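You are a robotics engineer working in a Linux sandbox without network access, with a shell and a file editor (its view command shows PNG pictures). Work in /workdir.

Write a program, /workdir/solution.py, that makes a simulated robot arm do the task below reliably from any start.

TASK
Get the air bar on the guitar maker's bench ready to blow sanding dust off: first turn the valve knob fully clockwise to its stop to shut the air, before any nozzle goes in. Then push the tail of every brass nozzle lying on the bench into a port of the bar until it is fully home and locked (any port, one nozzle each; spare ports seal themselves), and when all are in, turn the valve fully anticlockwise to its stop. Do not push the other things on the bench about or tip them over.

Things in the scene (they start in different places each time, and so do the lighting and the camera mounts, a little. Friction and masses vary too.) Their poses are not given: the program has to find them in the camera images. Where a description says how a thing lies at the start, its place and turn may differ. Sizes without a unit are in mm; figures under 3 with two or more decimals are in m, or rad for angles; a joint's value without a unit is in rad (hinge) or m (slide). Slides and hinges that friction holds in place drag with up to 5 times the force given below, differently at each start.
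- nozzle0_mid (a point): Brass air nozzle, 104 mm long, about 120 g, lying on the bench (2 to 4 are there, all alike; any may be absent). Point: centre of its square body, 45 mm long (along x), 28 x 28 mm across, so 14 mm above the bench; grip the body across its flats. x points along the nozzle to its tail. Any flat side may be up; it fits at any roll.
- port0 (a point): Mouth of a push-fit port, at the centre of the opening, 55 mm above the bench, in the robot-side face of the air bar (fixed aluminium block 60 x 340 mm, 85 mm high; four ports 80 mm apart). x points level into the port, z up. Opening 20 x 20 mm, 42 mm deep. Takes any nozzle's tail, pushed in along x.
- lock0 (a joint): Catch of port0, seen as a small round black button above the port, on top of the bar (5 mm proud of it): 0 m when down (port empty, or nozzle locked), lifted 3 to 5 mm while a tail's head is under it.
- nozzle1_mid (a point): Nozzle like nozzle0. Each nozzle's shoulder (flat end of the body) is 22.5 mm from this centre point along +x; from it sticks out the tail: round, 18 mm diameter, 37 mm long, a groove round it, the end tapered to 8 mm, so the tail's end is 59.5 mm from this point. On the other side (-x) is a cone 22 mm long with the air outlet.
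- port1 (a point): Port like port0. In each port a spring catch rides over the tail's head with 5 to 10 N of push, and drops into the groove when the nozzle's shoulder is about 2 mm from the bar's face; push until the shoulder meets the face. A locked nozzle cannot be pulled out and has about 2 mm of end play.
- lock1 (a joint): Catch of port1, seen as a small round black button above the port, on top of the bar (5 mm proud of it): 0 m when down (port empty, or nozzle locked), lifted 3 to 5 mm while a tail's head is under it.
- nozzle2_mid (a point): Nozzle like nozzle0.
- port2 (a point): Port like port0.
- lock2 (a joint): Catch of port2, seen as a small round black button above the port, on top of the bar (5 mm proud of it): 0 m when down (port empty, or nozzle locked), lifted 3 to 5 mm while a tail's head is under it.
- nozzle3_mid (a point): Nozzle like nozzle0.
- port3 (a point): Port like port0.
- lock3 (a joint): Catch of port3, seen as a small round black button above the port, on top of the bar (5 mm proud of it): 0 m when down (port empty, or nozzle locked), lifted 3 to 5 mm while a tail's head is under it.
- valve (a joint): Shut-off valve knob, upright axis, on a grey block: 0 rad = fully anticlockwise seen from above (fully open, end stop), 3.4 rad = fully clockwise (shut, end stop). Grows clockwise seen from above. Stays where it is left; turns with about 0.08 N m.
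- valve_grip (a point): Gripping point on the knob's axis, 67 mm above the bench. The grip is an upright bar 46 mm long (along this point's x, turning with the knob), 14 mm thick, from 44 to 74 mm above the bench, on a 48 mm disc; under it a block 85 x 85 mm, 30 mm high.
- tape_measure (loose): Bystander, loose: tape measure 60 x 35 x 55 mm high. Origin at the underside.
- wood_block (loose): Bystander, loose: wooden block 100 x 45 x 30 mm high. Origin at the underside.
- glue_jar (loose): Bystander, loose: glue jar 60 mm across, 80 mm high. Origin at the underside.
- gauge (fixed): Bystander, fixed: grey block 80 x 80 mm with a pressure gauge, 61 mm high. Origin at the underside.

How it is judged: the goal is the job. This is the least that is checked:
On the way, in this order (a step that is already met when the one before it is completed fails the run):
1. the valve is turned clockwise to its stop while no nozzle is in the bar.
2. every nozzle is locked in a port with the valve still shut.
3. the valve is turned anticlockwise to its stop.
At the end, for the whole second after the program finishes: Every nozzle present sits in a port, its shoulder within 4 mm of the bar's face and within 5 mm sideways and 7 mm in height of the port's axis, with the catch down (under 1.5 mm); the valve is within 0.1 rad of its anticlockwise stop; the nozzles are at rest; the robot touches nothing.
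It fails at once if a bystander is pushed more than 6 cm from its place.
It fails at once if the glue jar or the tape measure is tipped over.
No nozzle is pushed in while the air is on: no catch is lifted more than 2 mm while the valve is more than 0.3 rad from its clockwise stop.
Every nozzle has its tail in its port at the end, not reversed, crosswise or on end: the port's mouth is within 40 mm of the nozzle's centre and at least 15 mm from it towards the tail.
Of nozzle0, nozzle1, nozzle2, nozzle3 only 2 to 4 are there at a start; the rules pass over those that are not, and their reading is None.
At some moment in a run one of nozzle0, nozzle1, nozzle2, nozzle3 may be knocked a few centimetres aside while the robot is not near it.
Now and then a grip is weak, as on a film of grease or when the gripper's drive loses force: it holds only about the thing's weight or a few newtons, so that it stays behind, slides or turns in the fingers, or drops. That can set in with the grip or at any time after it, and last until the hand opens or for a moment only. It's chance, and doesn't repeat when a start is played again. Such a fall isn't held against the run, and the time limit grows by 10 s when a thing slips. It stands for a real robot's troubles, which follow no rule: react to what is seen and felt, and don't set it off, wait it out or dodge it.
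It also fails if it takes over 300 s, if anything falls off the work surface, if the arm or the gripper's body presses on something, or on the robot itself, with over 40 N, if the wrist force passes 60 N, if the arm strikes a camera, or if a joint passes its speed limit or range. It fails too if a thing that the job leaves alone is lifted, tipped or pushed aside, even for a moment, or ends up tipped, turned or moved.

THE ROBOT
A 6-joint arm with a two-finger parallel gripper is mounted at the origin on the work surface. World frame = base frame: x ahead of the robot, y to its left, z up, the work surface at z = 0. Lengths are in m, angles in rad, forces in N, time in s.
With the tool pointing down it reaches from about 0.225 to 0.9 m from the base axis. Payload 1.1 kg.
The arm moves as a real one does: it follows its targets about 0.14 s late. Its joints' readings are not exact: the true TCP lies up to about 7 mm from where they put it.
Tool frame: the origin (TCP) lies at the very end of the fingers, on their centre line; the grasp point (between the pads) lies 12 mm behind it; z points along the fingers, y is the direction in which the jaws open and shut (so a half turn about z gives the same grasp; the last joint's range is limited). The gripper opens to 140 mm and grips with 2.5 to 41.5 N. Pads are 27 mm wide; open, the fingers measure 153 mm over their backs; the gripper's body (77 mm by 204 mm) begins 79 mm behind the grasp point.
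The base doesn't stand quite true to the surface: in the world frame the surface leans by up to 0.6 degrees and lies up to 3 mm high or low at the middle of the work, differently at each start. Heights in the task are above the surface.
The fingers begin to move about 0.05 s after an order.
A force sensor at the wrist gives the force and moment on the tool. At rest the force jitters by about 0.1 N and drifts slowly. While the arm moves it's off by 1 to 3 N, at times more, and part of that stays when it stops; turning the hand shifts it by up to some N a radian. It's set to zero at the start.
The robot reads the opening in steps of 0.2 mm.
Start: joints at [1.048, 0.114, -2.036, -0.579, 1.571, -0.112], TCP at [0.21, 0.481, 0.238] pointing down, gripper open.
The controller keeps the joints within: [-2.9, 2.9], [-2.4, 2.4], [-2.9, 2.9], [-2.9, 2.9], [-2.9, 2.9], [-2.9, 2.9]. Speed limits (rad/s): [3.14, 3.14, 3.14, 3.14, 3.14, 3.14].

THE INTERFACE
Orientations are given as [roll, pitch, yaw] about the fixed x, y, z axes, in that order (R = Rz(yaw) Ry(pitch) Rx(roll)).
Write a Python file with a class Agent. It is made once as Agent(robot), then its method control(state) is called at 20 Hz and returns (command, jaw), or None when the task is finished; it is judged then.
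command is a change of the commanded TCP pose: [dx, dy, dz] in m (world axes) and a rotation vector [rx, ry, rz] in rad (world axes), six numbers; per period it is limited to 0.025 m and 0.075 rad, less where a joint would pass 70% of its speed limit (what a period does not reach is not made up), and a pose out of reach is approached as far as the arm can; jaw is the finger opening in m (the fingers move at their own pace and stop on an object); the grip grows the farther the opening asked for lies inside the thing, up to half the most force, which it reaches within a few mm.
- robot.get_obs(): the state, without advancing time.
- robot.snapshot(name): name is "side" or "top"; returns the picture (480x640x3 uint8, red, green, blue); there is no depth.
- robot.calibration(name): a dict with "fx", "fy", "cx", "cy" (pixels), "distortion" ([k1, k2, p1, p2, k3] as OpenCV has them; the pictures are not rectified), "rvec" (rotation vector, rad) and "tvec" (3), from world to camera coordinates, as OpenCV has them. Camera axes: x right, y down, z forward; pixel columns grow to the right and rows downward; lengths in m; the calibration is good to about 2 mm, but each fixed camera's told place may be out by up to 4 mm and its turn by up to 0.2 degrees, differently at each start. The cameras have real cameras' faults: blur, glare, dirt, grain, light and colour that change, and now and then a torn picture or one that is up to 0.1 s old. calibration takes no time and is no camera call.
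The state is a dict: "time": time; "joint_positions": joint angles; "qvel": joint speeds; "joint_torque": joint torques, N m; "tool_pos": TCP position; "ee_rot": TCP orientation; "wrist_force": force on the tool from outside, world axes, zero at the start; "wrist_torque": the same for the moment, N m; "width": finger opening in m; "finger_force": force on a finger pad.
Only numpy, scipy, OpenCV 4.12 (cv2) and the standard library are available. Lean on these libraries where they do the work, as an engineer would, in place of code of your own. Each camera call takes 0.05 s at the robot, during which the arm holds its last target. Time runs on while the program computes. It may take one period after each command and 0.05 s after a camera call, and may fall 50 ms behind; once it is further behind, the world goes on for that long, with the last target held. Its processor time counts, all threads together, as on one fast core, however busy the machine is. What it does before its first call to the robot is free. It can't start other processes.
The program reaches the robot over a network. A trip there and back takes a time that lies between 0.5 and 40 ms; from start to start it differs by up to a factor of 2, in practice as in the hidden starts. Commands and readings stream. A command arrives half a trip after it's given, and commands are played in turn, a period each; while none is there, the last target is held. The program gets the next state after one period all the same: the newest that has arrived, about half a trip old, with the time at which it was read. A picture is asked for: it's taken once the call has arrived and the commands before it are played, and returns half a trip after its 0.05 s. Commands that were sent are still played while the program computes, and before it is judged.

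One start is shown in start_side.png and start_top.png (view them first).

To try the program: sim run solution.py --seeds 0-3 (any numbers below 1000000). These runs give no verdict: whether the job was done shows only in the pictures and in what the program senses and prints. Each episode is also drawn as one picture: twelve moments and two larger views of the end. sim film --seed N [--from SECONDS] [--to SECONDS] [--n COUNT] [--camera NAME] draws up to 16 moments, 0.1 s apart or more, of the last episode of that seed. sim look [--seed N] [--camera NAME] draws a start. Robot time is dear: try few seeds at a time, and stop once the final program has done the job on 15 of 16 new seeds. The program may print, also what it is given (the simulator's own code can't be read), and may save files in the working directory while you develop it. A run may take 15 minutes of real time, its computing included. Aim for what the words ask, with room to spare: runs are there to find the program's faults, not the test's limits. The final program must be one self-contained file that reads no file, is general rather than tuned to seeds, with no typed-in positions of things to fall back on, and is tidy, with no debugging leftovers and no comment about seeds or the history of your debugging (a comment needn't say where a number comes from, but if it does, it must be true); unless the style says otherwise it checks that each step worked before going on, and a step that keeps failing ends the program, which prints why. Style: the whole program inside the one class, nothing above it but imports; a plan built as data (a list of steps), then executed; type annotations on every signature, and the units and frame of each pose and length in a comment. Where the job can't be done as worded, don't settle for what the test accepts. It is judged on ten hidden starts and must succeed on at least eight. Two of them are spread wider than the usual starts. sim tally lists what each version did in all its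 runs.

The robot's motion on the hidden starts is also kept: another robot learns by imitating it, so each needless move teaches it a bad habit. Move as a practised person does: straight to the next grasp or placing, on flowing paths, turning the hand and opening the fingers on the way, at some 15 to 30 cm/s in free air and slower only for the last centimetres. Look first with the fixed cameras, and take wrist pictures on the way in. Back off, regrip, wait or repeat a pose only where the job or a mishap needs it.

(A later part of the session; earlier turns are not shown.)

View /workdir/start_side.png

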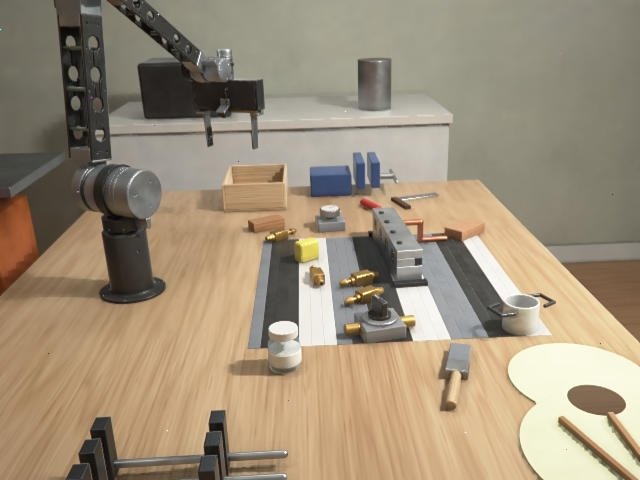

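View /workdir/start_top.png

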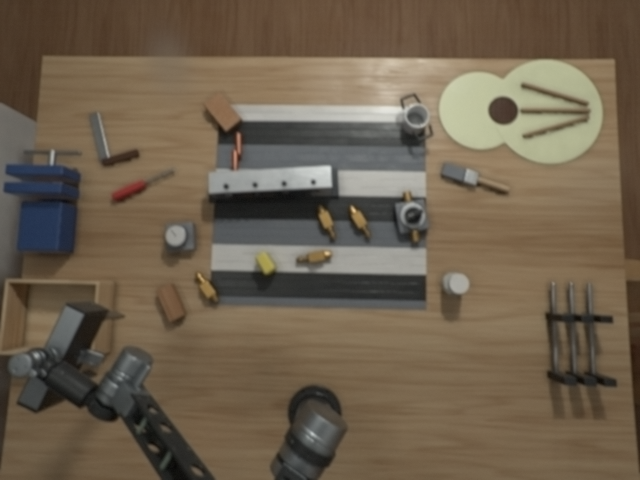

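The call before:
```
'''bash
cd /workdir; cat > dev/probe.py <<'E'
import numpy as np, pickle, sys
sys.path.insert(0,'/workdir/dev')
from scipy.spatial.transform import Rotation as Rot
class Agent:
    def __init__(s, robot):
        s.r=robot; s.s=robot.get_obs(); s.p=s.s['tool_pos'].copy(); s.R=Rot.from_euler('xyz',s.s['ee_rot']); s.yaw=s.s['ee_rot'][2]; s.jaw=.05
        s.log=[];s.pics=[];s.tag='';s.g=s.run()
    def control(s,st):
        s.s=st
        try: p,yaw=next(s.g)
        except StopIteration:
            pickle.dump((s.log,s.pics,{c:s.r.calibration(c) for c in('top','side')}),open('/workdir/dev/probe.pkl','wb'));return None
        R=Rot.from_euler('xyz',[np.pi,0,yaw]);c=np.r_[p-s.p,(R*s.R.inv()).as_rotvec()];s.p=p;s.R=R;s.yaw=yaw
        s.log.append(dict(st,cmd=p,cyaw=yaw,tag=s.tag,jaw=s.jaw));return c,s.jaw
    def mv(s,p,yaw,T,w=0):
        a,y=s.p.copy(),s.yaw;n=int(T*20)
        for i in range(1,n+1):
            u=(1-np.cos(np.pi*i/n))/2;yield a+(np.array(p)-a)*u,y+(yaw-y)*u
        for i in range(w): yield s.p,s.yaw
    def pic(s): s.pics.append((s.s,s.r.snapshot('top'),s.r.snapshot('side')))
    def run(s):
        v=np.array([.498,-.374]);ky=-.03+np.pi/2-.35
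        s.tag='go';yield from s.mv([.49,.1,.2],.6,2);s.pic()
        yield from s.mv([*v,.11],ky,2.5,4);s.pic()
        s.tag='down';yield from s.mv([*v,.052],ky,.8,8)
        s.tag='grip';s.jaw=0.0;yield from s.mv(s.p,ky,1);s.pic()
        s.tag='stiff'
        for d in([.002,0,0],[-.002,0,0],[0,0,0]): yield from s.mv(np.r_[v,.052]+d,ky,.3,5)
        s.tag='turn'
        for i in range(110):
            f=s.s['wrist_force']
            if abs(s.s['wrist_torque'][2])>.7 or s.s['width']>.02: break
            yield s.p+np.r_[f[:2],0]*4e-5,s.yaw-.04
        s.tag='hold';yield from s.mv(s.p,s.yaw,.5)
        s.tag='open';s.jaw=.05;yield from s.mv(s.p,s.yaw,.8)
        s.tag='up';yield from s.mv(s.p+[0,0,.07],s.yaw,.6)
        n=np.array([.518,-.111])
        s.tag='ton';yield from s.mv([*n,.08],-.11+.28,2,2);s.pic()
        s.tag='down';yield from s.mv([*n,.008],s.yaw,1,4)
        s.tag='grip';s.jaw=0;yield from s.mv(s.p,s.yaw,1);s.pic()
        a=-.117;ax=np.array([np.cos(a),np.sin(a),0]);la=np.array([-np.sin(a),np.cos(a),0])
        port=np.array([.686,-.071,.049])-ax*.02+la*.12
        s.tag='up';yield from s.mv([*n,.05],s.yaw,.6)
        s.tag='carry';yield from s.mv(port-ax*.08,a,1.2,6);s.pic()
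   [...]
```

```text
seed 10: ran (27.06 s)
  peaks (forces smoothed over 0.04 s; joint_speed as a share of its limit): {'wrist_N': 34.23, 'joint_speed': 0.29}
seed 10 drawn, picture: /workdir/pics/film_17_10.png
1 run
0.00 go [209.3 480.6 237.7] [ 0.4 -0.6 -0.1] 1.16 -0.11 [0. 0. 0.] [-0.01  0.01  0.01] 139.6 0
0.30 go [214.7 474.  237.6] [ 15.3 -21.4  -2.7] 1.12 -0.12 [-0.9  0.8  0.1] [ 0.03  0.02 -0.01] 94.6 0
0.60 go [246.4 431.6 233.6] [ 29.8 -41.8  -4.9] 1.03 -0.15 [-0.4  0.5  0.8] [ 0.01 -0.    0.01] 50.5 0
0.90 go [300.3 359.  226.7] [ 38.3 -53.7  -6.3] 0.90 -0.23 [-0.3  1.2 -0.4] [-0.   -0.01 -0.  ] 50.1 0
1.20 go [364.8 271.5 218.5] [ 38.5 -54.   -6.8] 0.77 -0.34 [ 0.1  1.3 -0.8] [-0.02 -0.   -0.  ] 50.1 0
1.50 go [425.  187.7 209.5] [ 31.4 -42.1  -5. ] 0.67 -0.44 [ 0.9 -0.6 -0.3] [-0.04 -0.03  0.01] 50.1 0
1.80 go [469.6 126.4 203.3] [ 16.5 -21.2  -2.8] 0.61 -0.50 [ 0.7 -0.1  0.9] [-0.04 -0.04  0.01] 50.1 0
2.21 go [489.8 100.9 200.8] [ 0.3 -5.1 -1.6] 0.61 -0.52 [0.1 0.  0.2] [ 0. -0.  0.] 50.1 0
2.51 go [491.2  87.  198.9] [ -0.6 -23.9  -5.9] 0.65 -0.56 [0.1 0.8 0.6] [ 0.03 -0.    0.  ] 50.1 0
2.81 go [492.   42.7 190.3] [ -0.3 -40.4  -8.9] 0.72 -0.71 [ 0.2  1.9 -1. ] [ 0. -0.  0.] 50.1 0
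3.11 go [493.3 -26.6 177.2] [ -0.3 -51.5 -11. ] 0.82 -0.93 [-0.4 -0.4 -0.8] [-0. -0.  0.] 50.1 0
3.41 go [ 493.6 -110.9  160.2] [  0.9 -55.8 -10.8] 0.93 -1.20 [0.1 0.1 0.1] [-0.01 -0.01 -0.01] 50.1 0
3.71 go [ 495.  -199.   143.3] [  0.9 -52.1 -10. ] 1.04 -1.47 [ 0.3 -0.2  2.4] [-0.02 -0.02  0.01] 50.1 0
4.01 go [ 496.2 -278.5  128.1] [  0.8 -41.2  -7.8] 1.12 -1.69 [-0.2  1.   0.3] [-0.02 -0.01  0.  ] 50.1 0
4.31 go [ 497.4 -338.2  117. ] [  0.5 -24.2  -4.8] 1.18 -1.84 [-1.1  0.4  0.5] [-0.04 -0.02 -0.  ] 50.1 0
4.61 go [ 498.  -369.1  111.2] [ 0.  -4.9 -1.2] 1.19 -1.92 [ 0.6 -1.3 -0.4] [-0.03 -0.   -0.01] 50.1 0
5.02 down [ 498.5 -373.   110.9] [-0.5 -1.  -5.8] 1.19 -1.93 [-0.3  0.1 -0.1] [-0.01 -0.01  0.  ] 50.1 0
5.17 down [ 499.2 -373.7  108. ] [ -1.2  -0.3 -15.9] 1.19 -1.93 [-0.6 -0.1  0.4] [-0.   -0.02 -0.  ] 50.1 0
5.32 down [ 499.  -373.8   96.3] [ -1.   -0.2 -21. ] 1.19 -1.93 [ 0.8 -1.2  0.3] [-0.01 -0.   -0.01] 50.1 0
5.47 down [ 498.4 -373.4   79.4] [ -0.4  -0.6 -18.9] 1.19 -1.93 [-0.2 -0.9 -0.2] [-0.02  0.   -0.  ] 50.1 0
5.62 down [ 498.1 -373.1   63.7] [ -0.1  -0.9 -11.2] 1.19 -1.93 [-0.4  0.7 -0.4] [-0.01 -0.02 -0.01] 50.1 0
5.77 down [ 498.  -373.1   54.3] [-0.  -0.9 -2.3] 1.19 -1.93 [-0.2  0.3 -0.7] [-0.01 -0.01 -0.  ] 50.1 0
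5.92 down [ 498.4 -373.4   53. ] [-0.4 -0.6 -1. ] 1.19 -1.93 [0.1 0.1 0.2] [-0.01 -0.01  0.01] 50.1 0
6.07 down [ 498.5 -373.5   53.1] [-0.5 -0.5 -1.1] 1.19 -1.93 [-0.   0.1 -0.2] [-0.02  0.    0.  ] 50.1 0
6.12 grip [ 498.5 -373.5   53.1] [-0.5 -0.5 -1.1] 1.19 -1.93 [ 0.1  0.1 -0.2] [ 0.   -0.02  0.  ] 50.1 0
6.17 grip [ 498.5 -373.5   53.1] [-0.5 -0.5 -1.1] 1.19 -1.93 [ 0.3  0.  -0.1] [-0.   -0.01 -0.  ] 50.1 0
6.22 grip [ 498.5 -373.5   53.1] [-0.5 -0.5 -1.1] 1.19 -1.93 [-0.1 -0.  -0. ] [-0.02 -0.02  0.01] 45.3 0
6.27 grip [ 498.5 -373.5   53.1] [-0.5 -0.5 -1.1] 1.19 -1.93 [ 0.1 -0.1 -0.1] [-0.01 -0.    0.01] 36.4 0
6.32 grip [ 498.5 -373.5   53.1] [-0.5 -0.5 -1.1] 1.19 -1.93 [ 0.2 -0.2 -0.2] [-0.01  0.   -0.  ] 26.3 0
6.37 grip [ 498.5 -373.5   53.1] [-0.5 -0.5 -1.1] 1.19 -1.93 [-0.1 -0.  -0.1] [-0.02 -0.01 -0.  ] 15.6 0
6.42 grip [ 498.6 -373.5   53.1] [-0.6 -0.5 -1.1] 1.19 -1.93 [0.5 0.2 0.3] [ 0.01 -0.15 -0.14] 14.3 20
6.47 grip [ 498.6 -373.5   53.1] [-0.6 -0.5 -1.1] 1.19 -1.93 [0.4 0.4 0.3] [ 0.02 -0.11 -0.15] 14.3 20
6.52 grip [ 498.6 -373.5   53.1] [-0.6 -0.5 -1.1] 1.19 -1.93 [0.4 0.  0.1] [ 0.01 -0.1  -0.16] 14.3 20
6.57 grip [ 498.6 -373.5   53.1] [-0.6 -0.5 -1.1] 1.19 -1.93 [0.6 0.3 0.1] [ 0.03 -0.1  -0.14] 14.3 20
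6.62 grip [ 498.6 -373.5   53.1] [-0.6 -0.5 -1.1] 1.19 -1.93 [0.3 0.2 0.3] [ 0.03 -0.09 -0.15] 14.3 20
6.67 grip [ 498.6 -373.5   53.1] [-0.6 -0.5 -1.1] 1.19 -1.93 [0.2 0.5 1.3] [ 0.09 -0.02 -0.15] 14.3 20
6.72 grip [ 498.6 -373.5   53.1] [-0.6 -0.5 -1.1] 1.19 -1.93 [0.1 0.4 1.2] [ 0.1  -0.03 -0.14] 14.3 20
6.77 grip [ 498.6 -373.5   53.1] [-0.6 -0.5 -1.1] 1.19 -1.93 [0.4 0.4 1.3] [ 0.07 -0.02 -0.14] 14.3 20
6.82 grip [ 498.6 -373.5   53.1] [-0.6 -0.5 -1.1] 1.19 -1.93 [0.3 0.6 1.1] [ 0.07 -0.04 -0.13] 14.3 20
6.87 grip [ 498.6 -373.5   53.1] [-0.6 -0.5 -1.1] 1.19 -1.93 [-0.2  0.5  1.6] [ 0.12  0.02 -0.15] 14.3 20
6.92 grip [ 498.6 -373.5   53. ] [-0.6 -0.5 -1. ] 1.19 -1.93 [0.1 0.7 2.2] [ 0.14  0.04 -0.15] 14.3 20
6.97 grip [ 498.6 -373.5   53. ] [-0.6 -0.5 -1. ] 1.19 -1.93 [-0.1  0.6  2.1] [ 0.15  0.04 -0.13] 14.3 20
7.02 grip [ 498.6 -373.5   53. ] [-0.6 -0.5 -1. ] 1.19 -1.93 [-0.2  0.8  2.5] [ 0.14  0.05 -0.15] 14.3 20
7.07 grip [ 498.6 -373.5   53. ] [-0.6 -0.5 -1. ] 1.19 -1.93 [-0.2  1.   2.3] [ 0.15  0.04 -0.15] 14.3 20
7.12 stiff [ 498.6 -373.5   53. ] [-0.4 -0.5 -1. ] 1.19 -1.93 [-0.3  0.7  2.8] [ 0.16  0.06 -0.15] 14.3 20
7.28 stiff [ 498.6 -373.5   53. ] [-0.1 -0.5 -1. ] 1.19 -1.93 [-0.4  1.2  3.3] [ 0.21  0.1  -0.15] 14.3 20
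7.33 stiff [ 498.6 -373.5   53. ] [ 0.4 -0.5 -1. ] 1.19 -1.93 [-0.2  1.3  3.6] [ 0.24  0.1  -0.15] 14.3 20
7.38 stiff [ 498.6 -373.5   53. ] [ 0.9 -0.5 -1. ] 1.19 -1.93 [-0.8  1.8  5.1] [ 0.35  0.21 -0.15] 14.3 20
7.42 stiff [ 498.6 -373.5   53. ] [ 1.3 -0.5 -1. ] 1.19 -1.93 [-1.5  2.1  6.8] [ 0.44  0.32 -0.15] 14.3 20
7.47 stiff [ 498.6 -373.6   53. ] [ 1.4 -0.4 -1. ] 1.19 -1.93 [-3.4  3.9  8.6] [ 0.74  0.73 -0.18] 14.3 20
7.53 stiff [ 498.6 -373.6   53. ] [ 1.4 -0.4 -1. ] 1.19 -1.93 [-4.8  4.7 10.8] [ 0.96  1.02 -0.21] 14.3 20
7.58 stiff [ 498.6 -373.6   53. ] [ 1.4 -0.4 -1. ] 1.19 -1.93 [-5.9  5.5 11.2] [ 1.06  1.24 -0.21] 14.3 20
7.62 stiff [ 498.6 -373.6   53. ] [ 1.4 -0.4 -1. ] 1.19 -1.93 [-6.3  5.4 11.9] [ 1.09  1.34 -0.21] 14.3 20
7.67 stiff [ 498.6 -373.6   53. ] [ 1.4 -0.4 -1. ] 1.19 -1.93 [-6.4  5.7 12.1] [ 1.12  1.36 -0.19] 14.3 20
7.72 stiff [ 498.7 -373.6   53. ] [ 1.3 -0.4 -1. ] 1.19 -1.93 [-6.6  5.5 11.8] [ 1.12  1.37 -0.21] 14.3 20
7.78 stiff [ 498.6 -373.6   53. ] [ 1.1 -0.4 -1. ] 1.19 -1.93 [-6.3  5.6 12.1] [ 1.11  1.37 -0.22] 14.3 20
7.83 stiff [ 498.7 -373.6   53. ] [ 0.3 -0.4 -1. ] 1.19 -1.93 [-6.7  5.6 12.2] [ 1.13  1.37 -0.2 ] 14.3 20
7.88 stiff [ 498.7 -373.6   53. ] [-0.7 -0.4 -1. ] 1.19 -1.93 [-6.4  5.5 12.2] [ 1.12  1.37 -0.21] 14.3 20
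7.92 stiff [ 498.7 -373.6   53. ] [-1.7 -0.4 -1. ] 1.19 -1.93 [-6.7  5.5 11.9] [ 1.13  1.37 -0.22] 14.3 20
7.97 stiff [ 498.6 -373.6   53. ] [-2.4 -0.4 -1. ] 1.19 -1.93 [-5.9  4.8 12.1] [ 1.    1.21 -0.2 ] 14.3 20
8.03 stiff [ 498.6 -373.6   53. ] [-2.6 -0.4 -1. ] 1.19 -1.93 [-3.   3.2  9.2] [ 0.69  0.64 -0.22] 14.3 20
8.07 stiff [ 498.5 -373.5   53. ] [-2.5 -0.5 -1. ] 1.19 -1.93 [0.7 1.6 5.6] [ 0.31 -0.11 -0.24] 14.3 20
8.12 stiff [ 498.5 -373.5   53. ] [-2.5 -0.5 -1. ] 1.19 -1.93 [2.7 1.  3.8] [ 0.12 -0.59 -0.21] 14.3 20
8.18 stiff [ 498.5 -373.5   53. ] [-2.5 -0.5 -1. ] 1.19 -1.93 [4.3 0.4 2.7] [ 0.01 -0.87 -0.23] 14.3 20
8.22 stiff [ 498.5 -373.5   53.1] [-2.5 -0.5 -1.1] 1.19 -1.93 [ 5.6 -0.5  1.4] [-0.14 -1.15 -0.22] 14.3 20
8.28 stiff [ 498.5 -373.5   53.1] [-2.5 -0.5 -1.1] 1.19 -1.93 [ 6.4 -1.   0.7] [-0.21 -1.31 -0.22] 14.3 20
8.32 stiff [ 498.5 -373.5   53.1] [-2.3 -0.5 -1.1] 1.19 -1.93 [ 6.4 -1.3  1. ] [-0.21 -1.3  -0.22] 14.3 20
8.38 stiff [ 498.5 -373.5   53.1] [-2.  -0.5 -1.1] 1.19 -1.93 [ 6.5 -0.8  0.8] [-0.21 -1.32 -0.22] 14.3 20
8.43 stiff [ 498.5 -373.5   53.1] [-1.5 -0.5 -1.1] 1.19 -1.93 [ 6.4 -1.   0.9] [-0.22 -1.29 -0.21] 14.3 20
8.47 stiff [ 498.5 -373.5   53.1] [-1.  -0.5 -1.1] 1.19 -1.93 [ 6.4 -1.   0.8] [-0.21 -1.29 -0.22] 14.3 20
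8.53 stiff [ 498.5 -373.5   53.1] [-0.6 -0.5 -1.1] 1.19 -1.93 [ 6.4 -1.1  0.7] [-0.22 -1.29 -0.22] 14.3 20
8.57 stiff [ 498.5 -373.5   53.1] [-0.5 -0.5 -1.1] 1.19 -1.93 [ 6.1 -0.6  0.5] [-0.16 -1.25 -0.22] 14.3 20
8.62 stiff [ 498.5 -373.5   53.1] [-0.5 -0.5 -1.1] 1.19 -1.93 [ 5.4 -0.3  0.5] [-0.04 -1.1  -0.21] 14.3 20
8.68 stiff [ 498.5 -373.5   53.1] [-0.5 -0.5 -1.1] 1.19 -1.93 [4.9 0.4 1.4] [ 0.08 -0.94 -0.2 ] 14.3 20
8.72 stiff [ 498.5 -373.5   53. ] [-0.5 -0.5 -1. ] 1.19 -1.93 [4.2 0.7 2.2] [ 0.15 -0.84 -0.19] 14.3 20
8.78 stiff [ 498.5 -373.5   53. ] [-0.5 -0.5 -1. ] 1.19 -1.93 [4.4 0.8 2.2] [ 0.14 -0.86 -0.2 ] 14.3 20
8.82 stiff [ 498.5 -373.5   53. ] [-0.5 -0.5 -1. ] 1.19 -1.93 [4.3 0.8 2. ] [ 0.15 -0.87 -0.21] 14.3 20
8.88 turn [ 498.5 -373.5   53. ] [-0.3 -0.4 -1. ] 1.15 -1.93 [4.3 1.  2.2] [ 0.2  -0.91 -0.19] 14.3 20
8.93 turn [ 498.5 -373.5   53. ] [-0.1 -0.4 -1. ] 1.11 -1.93 [4.2 1.2 2. ] [ 0.17 -0.91 -0.18] 14.3 20
8.97 turn [ 498.5 -373.5   53. ] [-0.1 -0.4 -1. ] 1.07 -1.92 [3.4 1.9 3.4] [ 0.34 -0.76 -0.13] 14.1 20
9.03 turn [ 498.6 -373.3   53. ] [-0.  -0.4 -1. ] 1.03 -1.90 [3.2 1.7 3.9] [ 0.28 -0.7   0.26] 13.9 21
9.07 turn [ 498.7 -373.3   53. ] [ 0.  -0.4 -1. ] 0.99 -1.87 [3.4 0.7 2.5] [ 0.13 -0.75  0.25] 13.9 21
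9.12 turn [ 498.8 -373.4   53. ] [ 0.1 -0.3 -1. ] 0.95 -1.83 [3.6 0.6 2.7] [ 0.12 -0.72  0.26] 13.9 21
9.18 turn [ 498.9 -373.4   53. ] [ 0.2 -0.3 -1. ] 0.91 -1.80 [3.6 0.4 2.7] [ 0.05 -0.73  0.25] 13.9 21
9.22 turn [ 499.  -373.5   53. ] [ 0.2 -0.2 -1. ] 0.87 -1.76 [ 3.4 -0.3  2.2] [ 0.01 -0.73  0.25] 13.9 21
9.28 turn [ 499.1 -373.5   53. ] [ 0.2 -0.2 -1. ] 0.83 -1.72 [ 3.  -0.5  1.9] [-0.04 -0.71  0.24] 13.9 21
9.32 turn [ 499.2 -373.6   53. ] [ 0.2 -0.2 -1. ] 0.79 -1.68 [ 3.  -1.3  1.6] [-0.05 -0.7   0.25] 13.9 21
9.38 turn [ 499.3 -373.7   53. ] [ 0.3 -0.1 -1. ] 0.75 -1.64 [ 2.9 -0.4  2.3] [-0.05 -0.67  0.25] 13.9 21
9.43 turn [ 499.3 -373.7   53. ] [ 0.3 -0.1 -1. ] 0.71 -1.60 [ 2.6 -1.5  2.8] [-0.07 -0.67  0.25] 13.9 21
9.47 turn [ 499.4 -373.8   53. ] [ 0.3 -0.1 -1. ] 0.67 -1.56 [ 2.7 -2.   1.7] [-0.06 -0.63  0.25] 13.9 21
9.53 turn [ 499.5 -373.9   53. ] [ 0.3 -0.1 -1. ] 0.63 -1.52 [ 2.8 -0.3  2.7] [-0.07 -0.61  0.26] 13.9 21
9.57 turn [ 499.6 -374.    53. ] [ 0.4 -0.  -1. ] 0.59 -1.48 [ 2.6 -0.6  2. ] [-0.06 -0.58  0.26] 13.9 21
9.62 turn [ 499.7 -374.1   53. ] [ 0.4  0.1 -1. ] 0.55 -1.44 [1.9 0.1 3. ] [-0.08 -0.57  0.25] 13.9 21
9.68 turn [ 499.7 -374.1   53. ] [ 0.4  0.2 -1. ] 0.51 -1.40 [ 2.7 -0.3  2.3] [-0.1  -0.56  0.25] 13.9 21
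9.72 turn [ 499.8 -374.2   53. ] [ 0.5  0.2 -1. ] 0.47 -1.36 [ 3.1 -1.   2.8] [-0.16 -0.57  0.24] 13.9 21
9.78 turn [ 499.9 -374.3   53. ] [ 0.5  0.2 -1. ] 0.43 -1.32 [ 2.7 -1.9  2.5] [-0.2  -0.58  0.24] 13.9 21
9.82 turn [ 499.9 -374.4   53. ] [ 0.5  0.3 -1. ] 0.39 -1.28 [ 1.8 -1.2  2.6] [-0.2  -0.56  0.25] 13.9 21
9.88 turn [ 500.  -374.5   53. ] [ 0.5  0.3 -1. ] 0.35 -1.24 [ 2.  -1.2  2.9] [-0.19 -0.5   0.26] 13.9 21
9.93 turn [ 500.  -374.6   53. ] [ 0.6  0.3 -1. ] 0.31 -1.20 [ 2.  -1.5  2.2] [-0.24 -0.51  0.26] 13.9 21
9.97 turn [ 500.1 -374.7   53. ] [ 0.6  0.4 -1. ] 0.27 -1.16 [ 2.2 -1.8  2.3] [-0.26 -0.49  0.25] 13.9 21
10.03 turn [ 500.1 -374.8   53. ] [ 0.6  0.4 -1. ] 0.23 -1.12 [ 2.  -1.1  1.3] [-0.26 -0.47  0.25] 13.9 21
10.07 turn [ 500.2 -374.9   53. ] [ 0.7  0.4 -1. ] 0.19 -1.08 [ 1.6 -2.6  2.1] [-0.3  -0.44  0.25] 13.9 21
10.12 turn [ 500.2 -375.    53. ] [ 0.7  0.5 -1. ] 0.15 -1.04 [ 1.7 -1.3  2.7] [-0.31 -0.41  0.27] 13.9 21
10.18 turn [ 500.3 -375.1   53. ] [ 0.7  0.5 -1. ] 0.11 -1.00 [ 1.5 -1.9  2.9] [-0.32 -0.37  0.27] 13.9 21
10.22 turn [ 500.3 -375.2   53. ] [ 0.7  0.5 -1. ] 0.07 -0.96 [ 1.2 -2.4  3.3] [-0.34 -0.35  0.24] 13.9 21
10.28 turn [ 500.3 -375.3   53. ] [ 0.7  0.5 -1. ] 0.03 -0.92 [ 0.9 -2.6  3.6] [-0.37 -0.31  0.25] 13.9 21
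10.32 turn [ 500.3 -375.4   53. ] [ 0.8  0.5 -1. ] -0.01 -0.88 [ 1.2 -2.3  2.6] [-0.38 -0.26  0.26] 13.9 21
10.38 turn [ 500.3 -375.5   53. ] [ 0.8  0.5 -1. ] -0.05 -0.84 [ 2.4 -3.   2.5] [-0.41 -0.22  0.27] 13.9 21
10.43 turn [ 500.4 -375.7   53. ] [ 0.9  0.5 -1. ] -0.09 -0.80 [ 1.9 -3.4  2.6] [-0.42 -0.18  0.26] 13.9 21
10.47 turn [ 500.4 -375.8   53. ] [ 0.9  0.5 -1. ] -0.13 -0.76 [ 0.9 -3.5  2.9] [-0.41 -0.1   0.25] 13.9 21
10.53 turn [ 500.4 -375.9   53. ] [ 0.9  0.4 -1. ] -0.17 -0.72 [ 0.4 -3.6  3.2] [-0.4  -0.    0.26] 13.9 21
10.57 turn [ 500.4 -376.    53. ] [ 0.9  0.4 -1. ] -0.21 -0.68 [-0.1 -2.9  3.5] [-0.41  0.1   0.26] 13.9 21
10.62 turn [ 500.4 -376.1   53. ] [ 0.9  0.4 -1. ] -0.25 -0.64 [-0.5 -2.9  3.9] [-0.41  0.17  0.26] 13.9 21
10.68 turn [ 500.4 -376.2   53. ] [ 0.9  0.4 -1. ] -0.29 -0.60 [-1.7 -3.2  3.6] [-0.43  0.24  0.26] 13.9 21
10.72 turn [ 500.4 -376.3   53. ] [ 0.8  0.4 -1. ] -0.33 -0.56 [-1.7 -3.2  4.6] [-0.45  0.28  0.24] 13.9 21
10.78 turn [ 500.3 -376.4   53. ] [ 0.7  0.4 -1. ] -0.37 -0.52 [-2.4 -3.5  5. ] [-0.52  0.33  0.27] 13.9 21
10.82 turn [ 500.3 -376.5   53. ] [ 0.7  0.3 -1. ] -0.41 -0.48 [-2.3 -4.1  4. ] [-0.49  0.29  0.24] 13.9 21
10.88 turn [ 500.3 -376.6   53. ] [ 0.6  0.3 -1. ] -0.45 -0.44 [-2.4 -3.1  3.5] [-0.47  0.26  0.25] 13.9 21
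10.93 hold [ 500.4 -376.7   53. ] [ 0.5  0.4 -1. ] -0.45 -0.40 [ 1.1 -3.2  1.1] [-0.81 -0.23  0.75] 14.5 21
10.97 hold [ 500.6 -376.8   53. ] [ 0.3  0.5 -1. ] -0.45 -0.36 [ 2.9 -2.9  0.1] [-0.8  -0.49  0.85] 15.2 22
11.03 hold [ 500.7 -376.9   53. ] [ 0.1  0.5 -1. ] -0.45 -0.33 [ 2.6 -3.6 -0.8] [-0.84 -0.62  0.89] 16.0 23
11.07 hold [ 500.8 -376.9   53. ] [ 0.   0.6 -1. ] -0.45 -0.31 [ 3.2 -4.4  0.1] [-0.84 -0.69  0.92] 16.4 24
11.12 hold [ 500.8 -376.9   53. ] [ 0.1  0.6 -1. ] -0.45 -0.30 [ 2.5 -3.5  1.9] [-0.7  -0.37  1.  ] 16.6 24
11.18 hold [ 500.9 -376.9   53. ] [ 0.   0.5 -1. ] -0.45 -0.30 [ 2.7 -4.4  0.9] [-0.91 -0.43  1.02] 16.8 25
11.22 hold [ 500.9 -376.9   53. ] [-0.   0.5 -1. ] -0.45 -0.29 [ 2.8 -5.1  0.2] [-1.06 -0.54  0.98] 16.8 24
11.28 hold [ 500.9 -376.9   53. ] [-0.   0.5 -1. ] -0.45 -0.29 [ 2.9 -5.3  0.5] [-1.04 -0.55  0.99] 16.8 25
11.32 hold [ 500.9 -376.9   53. ] [-0.   0.5 -1. ] -0.45 -0.29 [ 3.  -5.2  0. ] [-1.05 -0.55  1.02] 16.8 25
11.38 hold [ 500.9 -376.9   53. ] [-0.   0.5 -1. ] -0.45 -0.29 [ 3.2 -5.1 -0.1] [-1.05 -0.54  1.02] 16.8 25
11.43 open [ 500.9 -376.9   53. ] [-0.   0.5 -1. ] -0.45 -0.29 [ 3.  -5.2  0.1] [-1.04 -0.56  1.02] 16.8 25
11.57 open [ 500.1 -375.4   51.8] [ 0.8 -1.   0.2] -0.45 -0.29 [ 0.3  0.8 -0.2] [ 0.01 -0.01 -0.  ] 30.3 0
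11.72 open [ 500.  -375.1   51.5] [ 0.9 -1.2  0.5] -0.45 -0.29 [0.3 0.  0.1] [-0.03 -0.01  0.01] 48.9 0
11.88 open [ 500.1 -375.    51.5] [ 0.8 -1.3  0.5] -0.45 -0.29 [ 0.3 -0.   0.1] [-0.02 -0.01 -0.01] 49.9 0
12.03 open [ 500.1 -375.    51.5] [ 0.8 -1.3  0.5] -0.45 -0.29 [ 0.2 -0.  -0. ] [-0.03 -0.01 -0.  ] 50.1 0
12.18 open [ 500.1 -375.    51.5] [ 0.7 -1.4  0.5] -0.45 -0.29 [0.1 0.2 0.2] [-0.01 -0.    0.  ] 50.1 0
12.32 up [ 500.1 -375.    51.6] [ 0.8 -1.4 10.6] -0.45 -0.29 [0.5 0.2 0.1] [-0.03 -0.01 -0.  ] 50.1 0
12.47 up [ 499.2 -374.2   58.2] [ 1.6 -2.2 28.8] -0.45 -0.29 [-0.7  0.6 -1.1] [-0.02  0.    0.01] 50.1 0
12.62 up [ 500.2 -375.    81.1] [ 0.7 -1.3 30.6] -0.45 -0.29 [ 0.3  0.2 -0.5] [-0.04 -0.01  0.01] 50.1 0
12.78 up [ 500.9 -375.7  107.2] [-0.  -0.7 14.8] -0.45 -0.29 [1.2 0.7 0. ] [-0.02 -0.02 -0.  ] 50.1 0
12.93 ton [ 501.4 -376.1  121.8] [-0.3  3.4 -0.4] -0.44 -0.29 [ 0.8 -0.5  1. ] [-0.04  0.02  0.01] 50.1 0
13.22 ton [ 501.8 -363.5  120. ] [ 1.1 18.9 -3. ] -0.38 -0.30 [ 0.6  0.3 -0.1] [-0.06 -0.01  0.01] 50.1 0
13.53 ton [ 504.6 -325.7  114.7] [ 1.6 31.2 -5.7] -0.26 -0.34 [ 0.3 -0.2  0.9] [-0.03  0.   -0.  ] 50.1 0
13.82 ton [ 508.3 -270.   106. ] [ 1.8 36.7 -6.7] -0.12 -0.39 [ 0.1 -1.4 -1.9] [-0.02  0.   -0.  ] 50.1 0
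14.12 ton [ 512.2 -208.3   96.3] [ 1.7 34.  -6.3] 0.02 -0.43 [-0.3 -0.1 -0. ] [-0.02 -0.01  0.  ] 50.1 0
14.43 ton [ 515.6 -154.2   87.9] [ 1.2 23.6 -4.8] 0.12 -0.47 [-1.1  0.3 -0.9] [-0.  0. -0.] 50.1 0
14.72 ton [ 518.  -119.8   82.7] [ 0.   8.4 -2.6] 0.17 -0.49 [ 0.1  0.4 -0. ] [ 0.01 -0.01  0.  ] 50.1 0
15.12 down [ 518.5 -110.7   80.8] [-0.5 -0.3 -4.7] 0.17 -0.49 [ 0.3 -0.2 -0.1] [-0.01 -0.01  0.01] 50.1 0
15.28 down [ 518.8 -110.8   78.2] [ -0.8  -0.2 -13. ] 0.17 -0.49 [-0.3  0.4 -0.2] [-0.02 -0.01  0.01] 50.1 0
15.43 down [ 518.7 -110.5   68.5] [ -0.7  -0.5 -18.9] 0.17 -0.49 [0.6 0.6 1.1] [-0.02 -0.    0.01] 50.1 0
15.57 down [ 518.4 -110.4   53.5] [ -0.4  -0.6 -20.6] 0.17 -0.49 [ 0.8 -0.2 -0. ] [-0.01 -0.    0.01] 50.1 0
15.72 down [ 518.1 -110.3   36.7] [ -0.1  -0.7 -18.1] 0.17 -0.49 [-0.7 -0.   0.6] [-0.02 -0.03  0.01] 50.1 0
15.88 down [ 518.  -110.2   21.7] [  0.   -0.8 -12. ] 0.17 -0.49 [ 1.6 -0.3 -0.4] [-0.01 -0.01  0.01] 50.1 0
16.02 down [ 518.  -110.2   11.9] [-0.  -0.8 -3.9] 0.17 -0.49 [ 0.9 -0.2  0.4] [-0.02 -0.01 -0.01] 50.1 0
16.18 down [ 518.2 -110.3    9. ] [-0.2 -0.7 -1. ] 0.17 -0.49 [ 0.2 -0.2 -0.3] [-0.   -0.01  0.02] 50.1 0
16.23 grip [ 518.4 -110.3    9. ] [-0.4 -0.7 -1. ] 0.17 -0.49 [ 0.1 -0.2  0.1] [-0.01 -0.01  0.01] 50.1 0
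16.27 grip [ 518.5 -110.4    9.1] [-0.5 -0.6 -1.1] 0.17 -0.49 [-0.   0.  -0.1] [-0.01 -0.01 -0.  ] 50.1 0
16.32 grip [ 518.5 -110.4    9.1] [-0.5 -0.6 -1.1] 0.17 -0.49 [ 0.1 -0.2 -0.2] [-0.01 -0.02 -0.  ] 45.3 0
16.38 grip [ 518.5 -110.5    9.2] [-0.5 -0.5 -1.2] 0.17 -0.49 [ 0.3 -0.7  0.4] [-0.07 -0.02  0.01] 36.4 0
16.43 grip [ 518.6 -110.3    9.1] [-0.6 -0.7 -1.1] 0.17 -0.49 [ 1.7  1.1 -0.2] [ 0.13 -0.17 -0.  ] 28.3 20
16.48 grip [ 518.5 -110.3    9.1] [-0.5 -0.7 -1.1] 0.17 -0.49 [ 0.2  0.2 -0.2] [-0.01  0.   -0.  ] 28.3 20
16.52 grip [ 518.5 -110.3    9.1] [-0.5 -0.7 -1.1] 0.17 -0.49 [ 0.2 -0.   0.4] [0.   0.02 0.01] 28.3 20
16.57 grip [ 518.5 -110.3    9.1] [-0.5 -0.7 -1.1] 0.17 -0.49 [0.3 0.1 0.9] [0.03 0.06 0.01] 28.3 20
16.62 grip [ 518.5 -110.3    9. ] [-0.5 -0.7 -1. ] 0.17 -0.49 [0.2 0.4 0.6] [ 0.06 -0.02  0.01] 27.9 8
16.68 grip [ 518.5 -110.3    9. ] [-0.5 -0.7 -1. ] 0.17 -0.49 [0.3 0.3 0.7] [ 0.   -0.04  0.  ] 27.9 7
16.73 grip [ 518.5 -110.3    8.9] [-0.5 -0.7 -0.9] 0.17 -0.49 [0.6 0.1 0.5] [-0.02 -0.04  0.  ] 27.9 6
16.77 grip [ 518.4 -110.3    8.9] [-0.4 -0.7 -0.9] 0.17 -0.49 [ 0.3 -0.3  0.4] [-0.06 -0.05  0.01] 27.9 6
16.82 grip [ 518.4 -110.3    8.9] [-0.4 -0.7 -0.9] 0.17 -0.49 [ 0.4 -0.5  0.7] [-0.07 -0.05  0.01] 27.9 6
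16.88 grip [ 518.4 -110.3    8.8] [-0.4 -0.7 -0.8] 0.17 -0.49 [ 0.3 -0.3  0.7] [-0.07 -0.05  0.01] 27.9 6
16.93 grip [ 518.4 -110.3    8.8] [-0.4 -0.7 -0.8] 0.17 -0.49 [ 0.6 -0.3  0.6] [-0.06 -0.07 -0.01] 27.9 6
16.98 grip [ 518.4 -110.3    8.8] [-0.4 -0.7 -0.8] 0.17 -0.49 [ 0.5 -0.5  0.6] [-0.07 -0.06 -0.02] 27.9 6
17.02 grip [ 518.4 -110.3    8.8] [-0.4 -0.7 -0.8] 0.17 -0.49 [ 0.3 -0.2  0.6] [-0.06 -0.04  0.01] 27.9 6
17.07 grip [ 518.4 -110.3    8.8] [-0.4 -0.7 -0.8] 0.17 -0.49 [ 0.4 -0.3  0.9] [-0.06 -0.04  0.  ] 27.9 6
17.12 grip [ 518.4 -110.3    8.8] [-0.4 -0.7 -0.8] 0.17 -0.49 [ 0.1 -0.4  0.6] [-0.06 -0.05  0.01] 27.9 6
17.18 grip [ 518.4 -110.3    8.7] [-0.4 -0.7 -0.7] 0.17 -0.49 [ 0.1 -0.4  0.8] [-0.06 -0.03  0.  ] 27.9 6
17.23 up [ 518.4 -110.3    8.7] [-0.4 -0.7 -0. ] 0.17 -0.49 [ 0.2 -0.3  0.6] [-0.05 -0.04  0.01] 27.9 6
17.48 up [ 518.2 -110.2    8.8] [-0.2 -0.8  9.7] 0.17 -0.49 [ 0.4 -0.  -0.7] [-0.   -0.04  0.01] 27.9 6
17.63 up [ 517.5 -110.    15.6] [ 0.5 -1.  18.8] 0.17 -0.49 [-0.9  0.  -1.5] [ 0.01 -0.   -0.01] 27.9 6
17.78 up [ 517.7 -110.    31.2] [ 0.3 -1.  16. ] 0.17 -0.49 [-0.1  1.7 -0.4] [0.14 0.02 0.01] 26.9 6
17.93 carry [ 518.8 -110.5   46. ] [-0.5  0.2  4. ] 0.17 -0.49 [ 0.4 -0.4  0.5] [-0.01 -0.01 -0.01] 1.2 0
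18.08 carry [ 519.1 -109.9   50.9] [ 4.4 10.3 -1. ] 0.15 -0.49 [ 0.1 -0.4 -0. ] [-0.04 -0.01  0.02] 0.4 0
18.23 carry [ 522.8 -101.5   51.1] [11.4 23.9 -1.2] 0.11 -0.45 [ 0.2 -1.6 -0.1] [-0.05  0.01 -0.01] 0.4 0
18.38 carry [532.2 -82.1  50.8] [16.4 34.4 -1.2] 0.06 -0.38 [-0.7  0.4  0.1] [-0.04  0.01  0.  ] 0.4 0
18.53 carry [545.8 -54.1  50.6] [18.9 39.7 -1.2] 0.01 -0.28 [-0.1 -0.5 -0.2] [-0.04 -0.    0.01] 0.4 0
18.68 carry [561.6 -21.7  50.4] [18.5 38.8 -1.2] -0.05 -0.16 [ 0.8  0.5 -2.6] [-0.   -0.01  0.01] 0.4 0
18.83 carry [577.   10.4  50.2] [15.2 31.8 -1.1] -0.09 -0.05 [ 0.5  0.2 -3. ] [-0.   -0.01  0.02] 0.4 0
18.98 carry [589.7  37.2  50. ] [ 9.6 19.7 -1. ] -0.11 0.04 [ 1.2 -0.2 -0.7] [ 0.03 -0.03  0.  ] 0.4 0
19.13 carry [597.9  54.6  49.8] [ 2.8  5.2 -0.8] -0.12 0.10 [-0.6  1.   0.1] [ 0.03 -0.04  0.01] 0.4 0
19.28 carry [600.6  60.1  49.7] [ 0.1 -0.3 -0.7] -0.12 0.12 [-0.1  0.3  0.2] [-0.01 -0.    0.01] 0.4 0
19.43 push [600.8  60.3  49.8] [ 0.8 -0.5 -0.8] -0.12 0.12 [ 0.  -0.1  0.3] [-0.02 -0.02  0.  ] 0.4 0
19.59 push [601.   60.3  49.8] [ 1.7 -0.6 -0.8] -0.12 0.12 [-0.   0.1 -0. ] [-0.02 -0.01  0.01] 0.4 0
19.64 push [601.1  60.3  49.8] [ 2.5 -0.8 -0.8] -0.12 0.12 [-0.2 -0.1 -0. ] [-0.01  0.    0.01] 0.4 0
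19.69 push [601.6  60.3  49.8] [ 3.  -0.9 -0.8] -0.12 0.12 [0.2 0.2 0.3] [-0.01  0.02  0.02] 0.4 0
19.74 push [602.5  60.3  49.8] [ 3.2 -1.  -0.8] -0.12 0.12 [ 0.1  0.5 -0.4] [-0.01 -0.   -0.01] 0.4 0
19.79 push [603.4  60.3  49.8] [ 3.2 -1.1 -0.8] -0.12 0.12 [-0.2 -0.2  0. ] [-0.01 -0.   -0.  ] 0.4 0
19.84 push [604.4  60.3  49.8] [ 3.2 -1.2 -0.8] -0.12 0.12 [0.4 0.3 0.6] [-0.01 -0.01  0.01] 0.4 0
19.89 push [605.4  60.3  49.7] [ 3.2 -1.3 -0.8] -0.12 0.12 [-0.  -0.1  0.1] [-0.01 -0.01  0.  ] 0.4 0
19.94 push [606.4  60.3  49.7] [ 3.2 -1.4 -0.7] -0.12 0.12 [ 0.1 -0.5 -0.1] [-0.01 -0.01  0.01] 0.4 0
19.99 push [607.4  60.3  49.7] [ 3.3 -1.6 -0.7] -0.12 0.12 [-0.1 -0.9 -0.2] [ 0.   -0.01  0.  ] 0.4 0
20.04 push [608.3  60.3  49.7] [ 3.3 -1.7 -0.8] -0.12 0.12 [-0.1 -0.3 -0.4] [-0.01 -0.01  0.01] 0.4 0
20.09 push [609.3  60.3  49.7] [ 3.3 -1.8 -0.8] -0.12 0.12 [ 0.1  0.2 -1.1] [-0.02 -0.03  0.01] 0.4 0
20.14 push [610.3  60.2  49.6] [ 3.3 -1.8 -0.8] -0.12 0.12 [ 0.1  0.6 -0.6] [-0.01 -0.    0.  ] 0.4 0
20.19 push [611.3  60.   49.6] [ 3.3 -1.7 -0.8] -0.12 0.12 [ 0.1 -0.2 -0.2] [-0.01 -0.    0.01] 0.4 0
20.24 push [612.3  59.8  49.6] [ 3.3 -1.6 -0.8] -0.12 0.12 [-0.2 -0.2  0.3] [-0.01 -0.01 -0.  ] 0.4 0
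20.29 push [613.3  59.5  49.6] [ 3.3 -1.5 -0.8] -0.12 0.12 [ 0.3  0.1 -0.3] [ 0.   -0.01  0.01] 0.4 0
20.34 push [614.3  59.3  49.6] [ 3.3 -1.4 -0.8] -0.12 0.12 [ 0.7  0.1 -0.5] [-0.03 -0.01  0.01] 0.4 0
20.39 push [615.3  59.1  49.5] [ 3.3 -1.3 -0.8] -0.12 0.12 [ 0.2 -0.1 -0.3] [-0.02 -0.01 -0.01] 0.4 0
20.44 push [616.3  58.9  49.5] [ 3.3 -1.2 -0.8] -0.12 0.12 [-0.2 -0.4 -0.2] [-0.01 -0.02 -0.  ] 0.4 0
20.49 push [617.3  58.8  49.5] [ 3.3 -1.2 -0.8] -0.12 0.12 [ 0.5 -0.2  0.1] [-0.02 -0.   -0.01] 0.4 0
20.54 push [618.3  58.6  49.5] [ 3.2 -1.1 -0.8] -0.12 0.12 [ 0.   0.1 -0. ] [-0.01 -0.01  0.02] 0.4 0
20.59 push [619.3  58.5  49.5] [ 3.2 -1.1 -0.8] -0.12 0.12 [ 0.1 -0.2  0.2] [-0.01 -0.01  0.  ] 0.4 0
20.64 push [620.3  58.3  49.5] [ 3.2 -1.1 -0.8] -0.12 0.12 [ 0.4 -0.4 -0.8] [-0.03 -0.01 -0.01] 0.4 0
20.69 push [621.3  58.2  49.5] [ 3.2 -1.1 -0.8] -0.12 0.12 [ 0.3 -0.4 -0.4] [ 0.   -0.01  0.  ] 0.4 0
20.74 push [622.3  58.1  49.5] [ 3.2 -1.1 -0.8] -0.12 0.12 [ 0.7 -0.4 -0.3] [-0.01 -0.01 -0.  ] 0.4 0
20.79 push [623.3  57.9  49.4] [ 3.2 -1.1 -0.8] -0.12 0.12 [ 0.3 -0.4 -0.3] [-0.   -0.01  0.  ] 0.4 0
20.84 push [624.3  57.8  49.4] [ 3.2 -1.1 -0.8] -0.12 0.12 [ 0.1 -0.3 -0.5] [-0.01 -0.    0.01] 0.4 0
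20.89 push [625.3  57.7  49.4] [ 3.2 -1.1 -0.8] -0.12 0.12 [-0.2 -0.5 -0.1] [-0.02 -0.    0.01] 0.4 0
20.94 push [626.3  57.6  49.4] [ 3.2 -1.1 -0.8] -0.12 0.12 [ 0.3 -0.1  0.1] [-0.   -0.03 -0.01] 0.4 0
20.99 push [627.2  57.5  49.4] [ 3.2 -1.1 -0.8] -0.12 0.12 [ 0.3 -0.2  0.4] [-0.01 -0.01  0.01] 0.4 0
21.04 push [628.2  57.3  49.3] [ 3.2 -1.1 -0.8] -0.12 0.12 [ 0.4 -0.1 -0.1] [-0.01 -0.02  0.02] 0.4 0
21.09 push [629.2  57.2  49.3] [ 3.3 -1.1 -0.7] -0.12 0.11 [-0.   0.4  0.3] [-0.01 -0.01  0.01] 0.4 0
21.14 push [630.2  57.1  49.3] [ 3.2 -1.  -0.8] -0.12 0.11 [-0.2  0.2 -0.2] [-0.02 -0.01  0.01] 0.4 0
21.19 push [631.2  57.   49.3] [ 3.2 -1.1 -0.8] -0.12 0.11 [ 0.2 -0.1 -0.2] [-0.01 -0.01 -0.  ] 0.4 0
21.24 push [632.2  56.9  49.3] [ 3.2 -1.1 -0.8] -0.12 0.11 [-0.1  0.  -0.2] [-0.   -0.02  0.01] 0.4 0
21.29 push [633.2  56.8  49.3] [ 3.2 -1.1 -0.8] -0.12 0.11 [0.3 0.1 0.1] [ 0.   -0.01 -0.  ] 0.4 0
21.34 push [634.2  56.6  49.3] [ 3.2 -1.1 -0.8] -0.12 0.11 [ 0.2 -0.1  0.5] [-0.01 -0.01  0.02] 0.4 0
21.39 push [635.2  56.5  49.3] [ 3.2 -1.1 -0.8] -0.12 0.11 [-0.2 -0.2 -0.1] [-0.02 -0.01  0.  ] 0.4 0
21.44 push [636.2  56.4  49.3] [ 3.3 -1.  -0.8] -0.12 0.11 [ 0.2  0.7 -0.7] [-0.   -0.01  0.  ] 0.4 0
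21.49 push [637.2  56.3  49.3] [ 3.3 -1.  -0.8] -0.12 0.11 [ 0.5  0.3 -0.5] [ 0.   -0.02 -0.  ] 0.4 0
21.54 push [638.2  56.2  49.3] [ 3.2 -1.  -0.8] -0.12 0.11 [ 0.7  0.3 -0.4] [-0.01 -0.02  0.01] 0.4 0
21.59 push [639.2  56.1  49.3] [ 3.3 -1.  -0.8] -0.12 0.11 [ 0.2  0.4 -0.4] [-0.02 -0.01 -0.01] 0.4 0
21.64 push [640.2  56.   49.2] [ 3.2 -1.  -0.8] -0.12 0.11 [-0.5  0.  -0.2] [-0.01 -0.01 -0.  ] 0.4 0
21.69 push [641.2  55.9  49.2] [ 3.3 -1.  -0.8] -0.12 0.11 [ 0.1  0.6 -0.7] [-0.02 -0.01  0.01] 0.4 0
21.74 push [642.1  55.8  49.2] [ 3.3 -1.  -0.8] -0.12 0.11 [ 0.3  0.1 -0.9] [-0.02 -0.01  0.  ] 0.4 0
21.79 push [643.1  55.7  49.2] [ 3.3 -1.  -0.8] -0.12 0.11 [ 0.2  0.1 -0.8] [-0.02 -0.03  0.01] 0.4 0
21.84 push [644.1  55.6  49.1] [ 3.2 -1.  -0.8] -0.12 0.11 [ 0.3 -0.1 -0.5] [-0.02  0.    0.01] 0.4 0
21.89 push [645.1  55.5  49.1] [ 3.2 -1.1 -0.8] -0.12 0.11 [-0.1 -0.7  0.1] [-0.01 -0.02  0.02] 0.4 0
21.94 push [646.1  55.4  49.1] [ 3.2 -1.1 -0.8] -0.12 0.11 [ 0.3 -0.2 -0.2] [-0.02 -0.    0.01] 0.4 0
21.99 push [647.1  55.2  49.1] [ 3.2 -1.1 -0.8] -0.12 0.11 [-0.  -0.3 -0.1] [-0.02 -0.01  0.02] 0.4 0
22.04 push [648.1  55.1  49. ] [ 3.2 -1.1 -0.8] -0.12 0.11 [-0.  0. -0.] [-0.01 -0.02  0.01] 0.4 0
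22.09 push [649.1  55.   49. ] [ 3.2 -1.1 -0.8] -0.12 0.11 [-0.1 -0.1  0.1] [-0.01 -0.   -0.  ] 0.4 0
22.14 push [650.1  54.9  49. ] [ 3.2 -1.1 -0.8] -0.12 0.11 [ 0.4 -0.4 -0. ] [ 0.01 -0.02  0.  ] 0.4 0
22.19 push [651.1  54.8  49. ] [ 3.2 -1.1 -0.8] -0.12 0.11 [ 0.4 -0.1 -0.1] [-0.01 -0.   -0.  ] 0.4 0
22.24 push [652.1  54.6  49. ] [ 3.2 -1.1 -0.8] -0.12 0.11 [-0.  -0.1  0.1] [-0.02 -0.    0.02] 0.4 0
22.29 push [653.1  54.5  49. ] [ 3.2 -1.1 -0.8] -0.12 0.11 [ 0.7 -0.4  0.3] [-0.01 -0.01 -0.01] 0.4 0
22.34 push [654.1  54.4  49. ] [ 3.2 -1.1 -0.7] -0.12 0.11 [ 0.3 -0.1  0.6] [-0.   -0.01 -0.  ] 0.4 0
22.39 push [655.1  54.3  49. ] [ 3.2 -1.1 -0.7] -0.12 0.11 [-0.1  0.3  0. ] [-0.02 -0.01  0.  ] 0.4 0
22.44 push [656.1  54.2  49. ] [ 3.2 -1.1 -0.8] -0.12 0.11 [ 0.1  0.1 -0.4] [-0.01 -0.02 -0.01] 0.4 0
22.49 push [657.1  54.1  49. ] [ 3.2 -1.1 -0.8] -0.12 0.11 [ 0.3 -0.1 -0. ] [-0.01 -0.02 -0.  ] 0.4 0
22.54 push [658.  54.  49.] [ 3.2 -1.1 -0.8] -0.12 0.11 [ 0.4 -0.3 -0.7] [-0.   -0.01  0.02] 0.4 0
22.59 push [659.   53.8  49. ] [ 3.2 -1.1 -0.8] -0.12 0.11 [ 0.   0.3 -0.5] [-0.02 -0.01  0.01] 0.4 0
22.64 push [660.   53.7  48.9] [ 3.2 -1.1 -0.8] -0.12 0.11 [ 0.4 -0.4  0. ] [-0.02 -0.01  0.02] 0.4 0
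22.69 push [661.   53.6  48.9] [ 3.2 -1.1 -0.8] -0.12 0.11 [ 0.4 -0.5 -0.5] [-0.02 -0.   -0.01] 0.4 0
22.74 push [662.   53.5  48.9] [ 3.2 -1.1 -0.8] -0.12 0.11 [ 0.7 -0.2  0.1] [-0.02 -0.02 -0.  ] 0.4 0
22.79 push [663.   53.4  48.9] [ 3.2 -1.1 -0.8] -0.12 0.11 [0.4 0.1 0.1] [-0.   -0.02  0.01] 0.4 0
22.84 push [664.   53.3  48.9] [ 3.2 -1.1 -0.8] -0.12 0.11 [-0.2  0.  -0.2] [-0.   -0.02  0.01] 0.4 0
22.89 push [665.   53.1  48.9] [ 3.3 -1.1 -0.8] -0.12 0.11 [ 0.2  0.1 -0.2] [-0.01 -0.   -0.  ] 0.4 0
22.94 push [666.   53.   48.8] [ 3.3 -1.1 -0.8] -0.12 0.11 [-0.1  0.  -0.4] [-0.02 -0.01  0.  ] 0.4 0
22.99 push [667.   52.9  48.8] [ 3.2 -1.1 -0.8] -0.12 0.11 [0.4 0.1 0.4] [-0.03  0.    0.  ] 0.4 0
23.04 push [668.   52.8  48.8] [ 3.2 -1.1 -0.8] -0.12 0.11 [0.2 0.1 0.2] [-0.01 -0.03 -0.01] 0.4 0
23.09 push [669.   52.7  48.8] [ 3.2 -1.1 -0.7] -0.12 0.11 [ 0.7 -0.3  0.5] [-0.01 -0.01  0.02] 0.4 0
23.14 push [670.   52.6  48.8] [ 3.2 -1.1 -0.7] -0.12 0.11 [-0.1  0.1  0.5] [-0.02 -0.01  0.01] 0.4 0
23.19 push [671.   52.5  48.8] [ 3.2 -1.1 -0.7] -0.12 0.11 [ 0.4 -0.2 -0.1] [-0.02 -0.02  0.  ] 0.4 0
23.24 push [672.   52.4  48.8] [ 3.2 -1.1 -0.7] -0.12 0.11 [ 0.2 -0.2  0.1] [-0.02  0.   -0.  ] 0.4 0
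23.29 push [672.7  52.3  48.7] [ 3.5 -1.1 -0.5] -0.12 0.11 [-5.9  0.2  3.5] [ 0.08  1.11 -0.05] 0.4 3
23.34 push [672.6  52.3  48. ] [ 4.6 -1.3  0.2] -0.12 0.11 [-7.1 -0.3  3.2] [ 0.05  1.32 -0.04] 0.4 4
23.39 push [672.6  52.3  47.3] [ 5.6 -1.5  1. ] -0.12 0.11 [-11.3   0.7   4.1] [ 0.11  1.84 -0.09] 0.4 5
23.44 push [672.5  52.4  46.7] [ 6.7 -1.6  1.8] -0.12 0.11 [-14.3   1.5   5.7] [ 0.16  2.4  -0.11] 0.4 7
23.49 push [672.4  52.5  46.1] [ 7.7 -1.8  2.6] -0.12 0.11 [-17.5   1.5   6.9] [ 0.18  2.98 -0.09] 0.4 9
23.54 push [672.3  52.5  45.6] [ 8.8 -2.   3.4] -0.12 0.11 [-20.8   1.5   8.5] [ 0.23  3.52 -0.09] 0.4 11
23.59 hold [672.3  52.6  45.1] [ 8.9 -2.1  3.9] -0.12 0.11 [-24.1   2.1  10.2] [ 0.26  4.14 -0.13] 0.4 12
23.64 hold [672.2  52.6  44.6] [ 9.  -2.1  4.4] -0.12 0.11 [-27.8   1.7  11.8] [ 0.3   4.72 -0.1 ] 0.4 14
23.69 hold [672.1  52.7  44.2] [ 9.  -2.2  4.7] -0.12 0.11 [-29.7   2.9  12.3] [ 0.32  5.03 -0.12] 0.4 15
23.74 hold [672.1  52.7  44. ] [ 9.1 -2.2  4.9] -0.12 0.11 [-30.6   2.4  12.7] [ 0.35  5.15 -0.12] 0.4 16
23.79 hold [672.   52.7  43.9] [ 9.1 -2.2  5. ] -0.12 0.11 [-31.    2.4  12.6] [ 0.33  5.2  -0.11] 0.4 16
23.84 hold [672.   52.7  43.9] [ 9.1 -2.2  5. ] -0.12 0.11 [-31.1   2.3  12.7] [ 0.33  5.22 -0.11] 0.4 16
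23.89 hold [672.   52.7  43.9] [ 9.1 -2.2  5. ] -0.12 0.11 [-31.2   2.4  13. ] [ 0.35  5.24 -0.11] 0.4 16
23.94 hold [672.   52.7  43.9] [ 9.1 -2.2  5. ] -0.12 0.11 [-31.2   2.7  12.7] [ 0.33  5.25 -0.11] 0.4 16
23.99 hold [672.   52.7  43.9] [ 9.1 -2.2  5. ] -0.12 0.11 [-31.4   2.4  13. ] [ 0.33  5.24 -0.11] 0.4 16
24.04 hold [672.   52.7  43.9] [ 9.1 -2.2  5. ] -0.12 0.11 [-31.5   2.4  12.9] [ 0.33  5.25 -0
```

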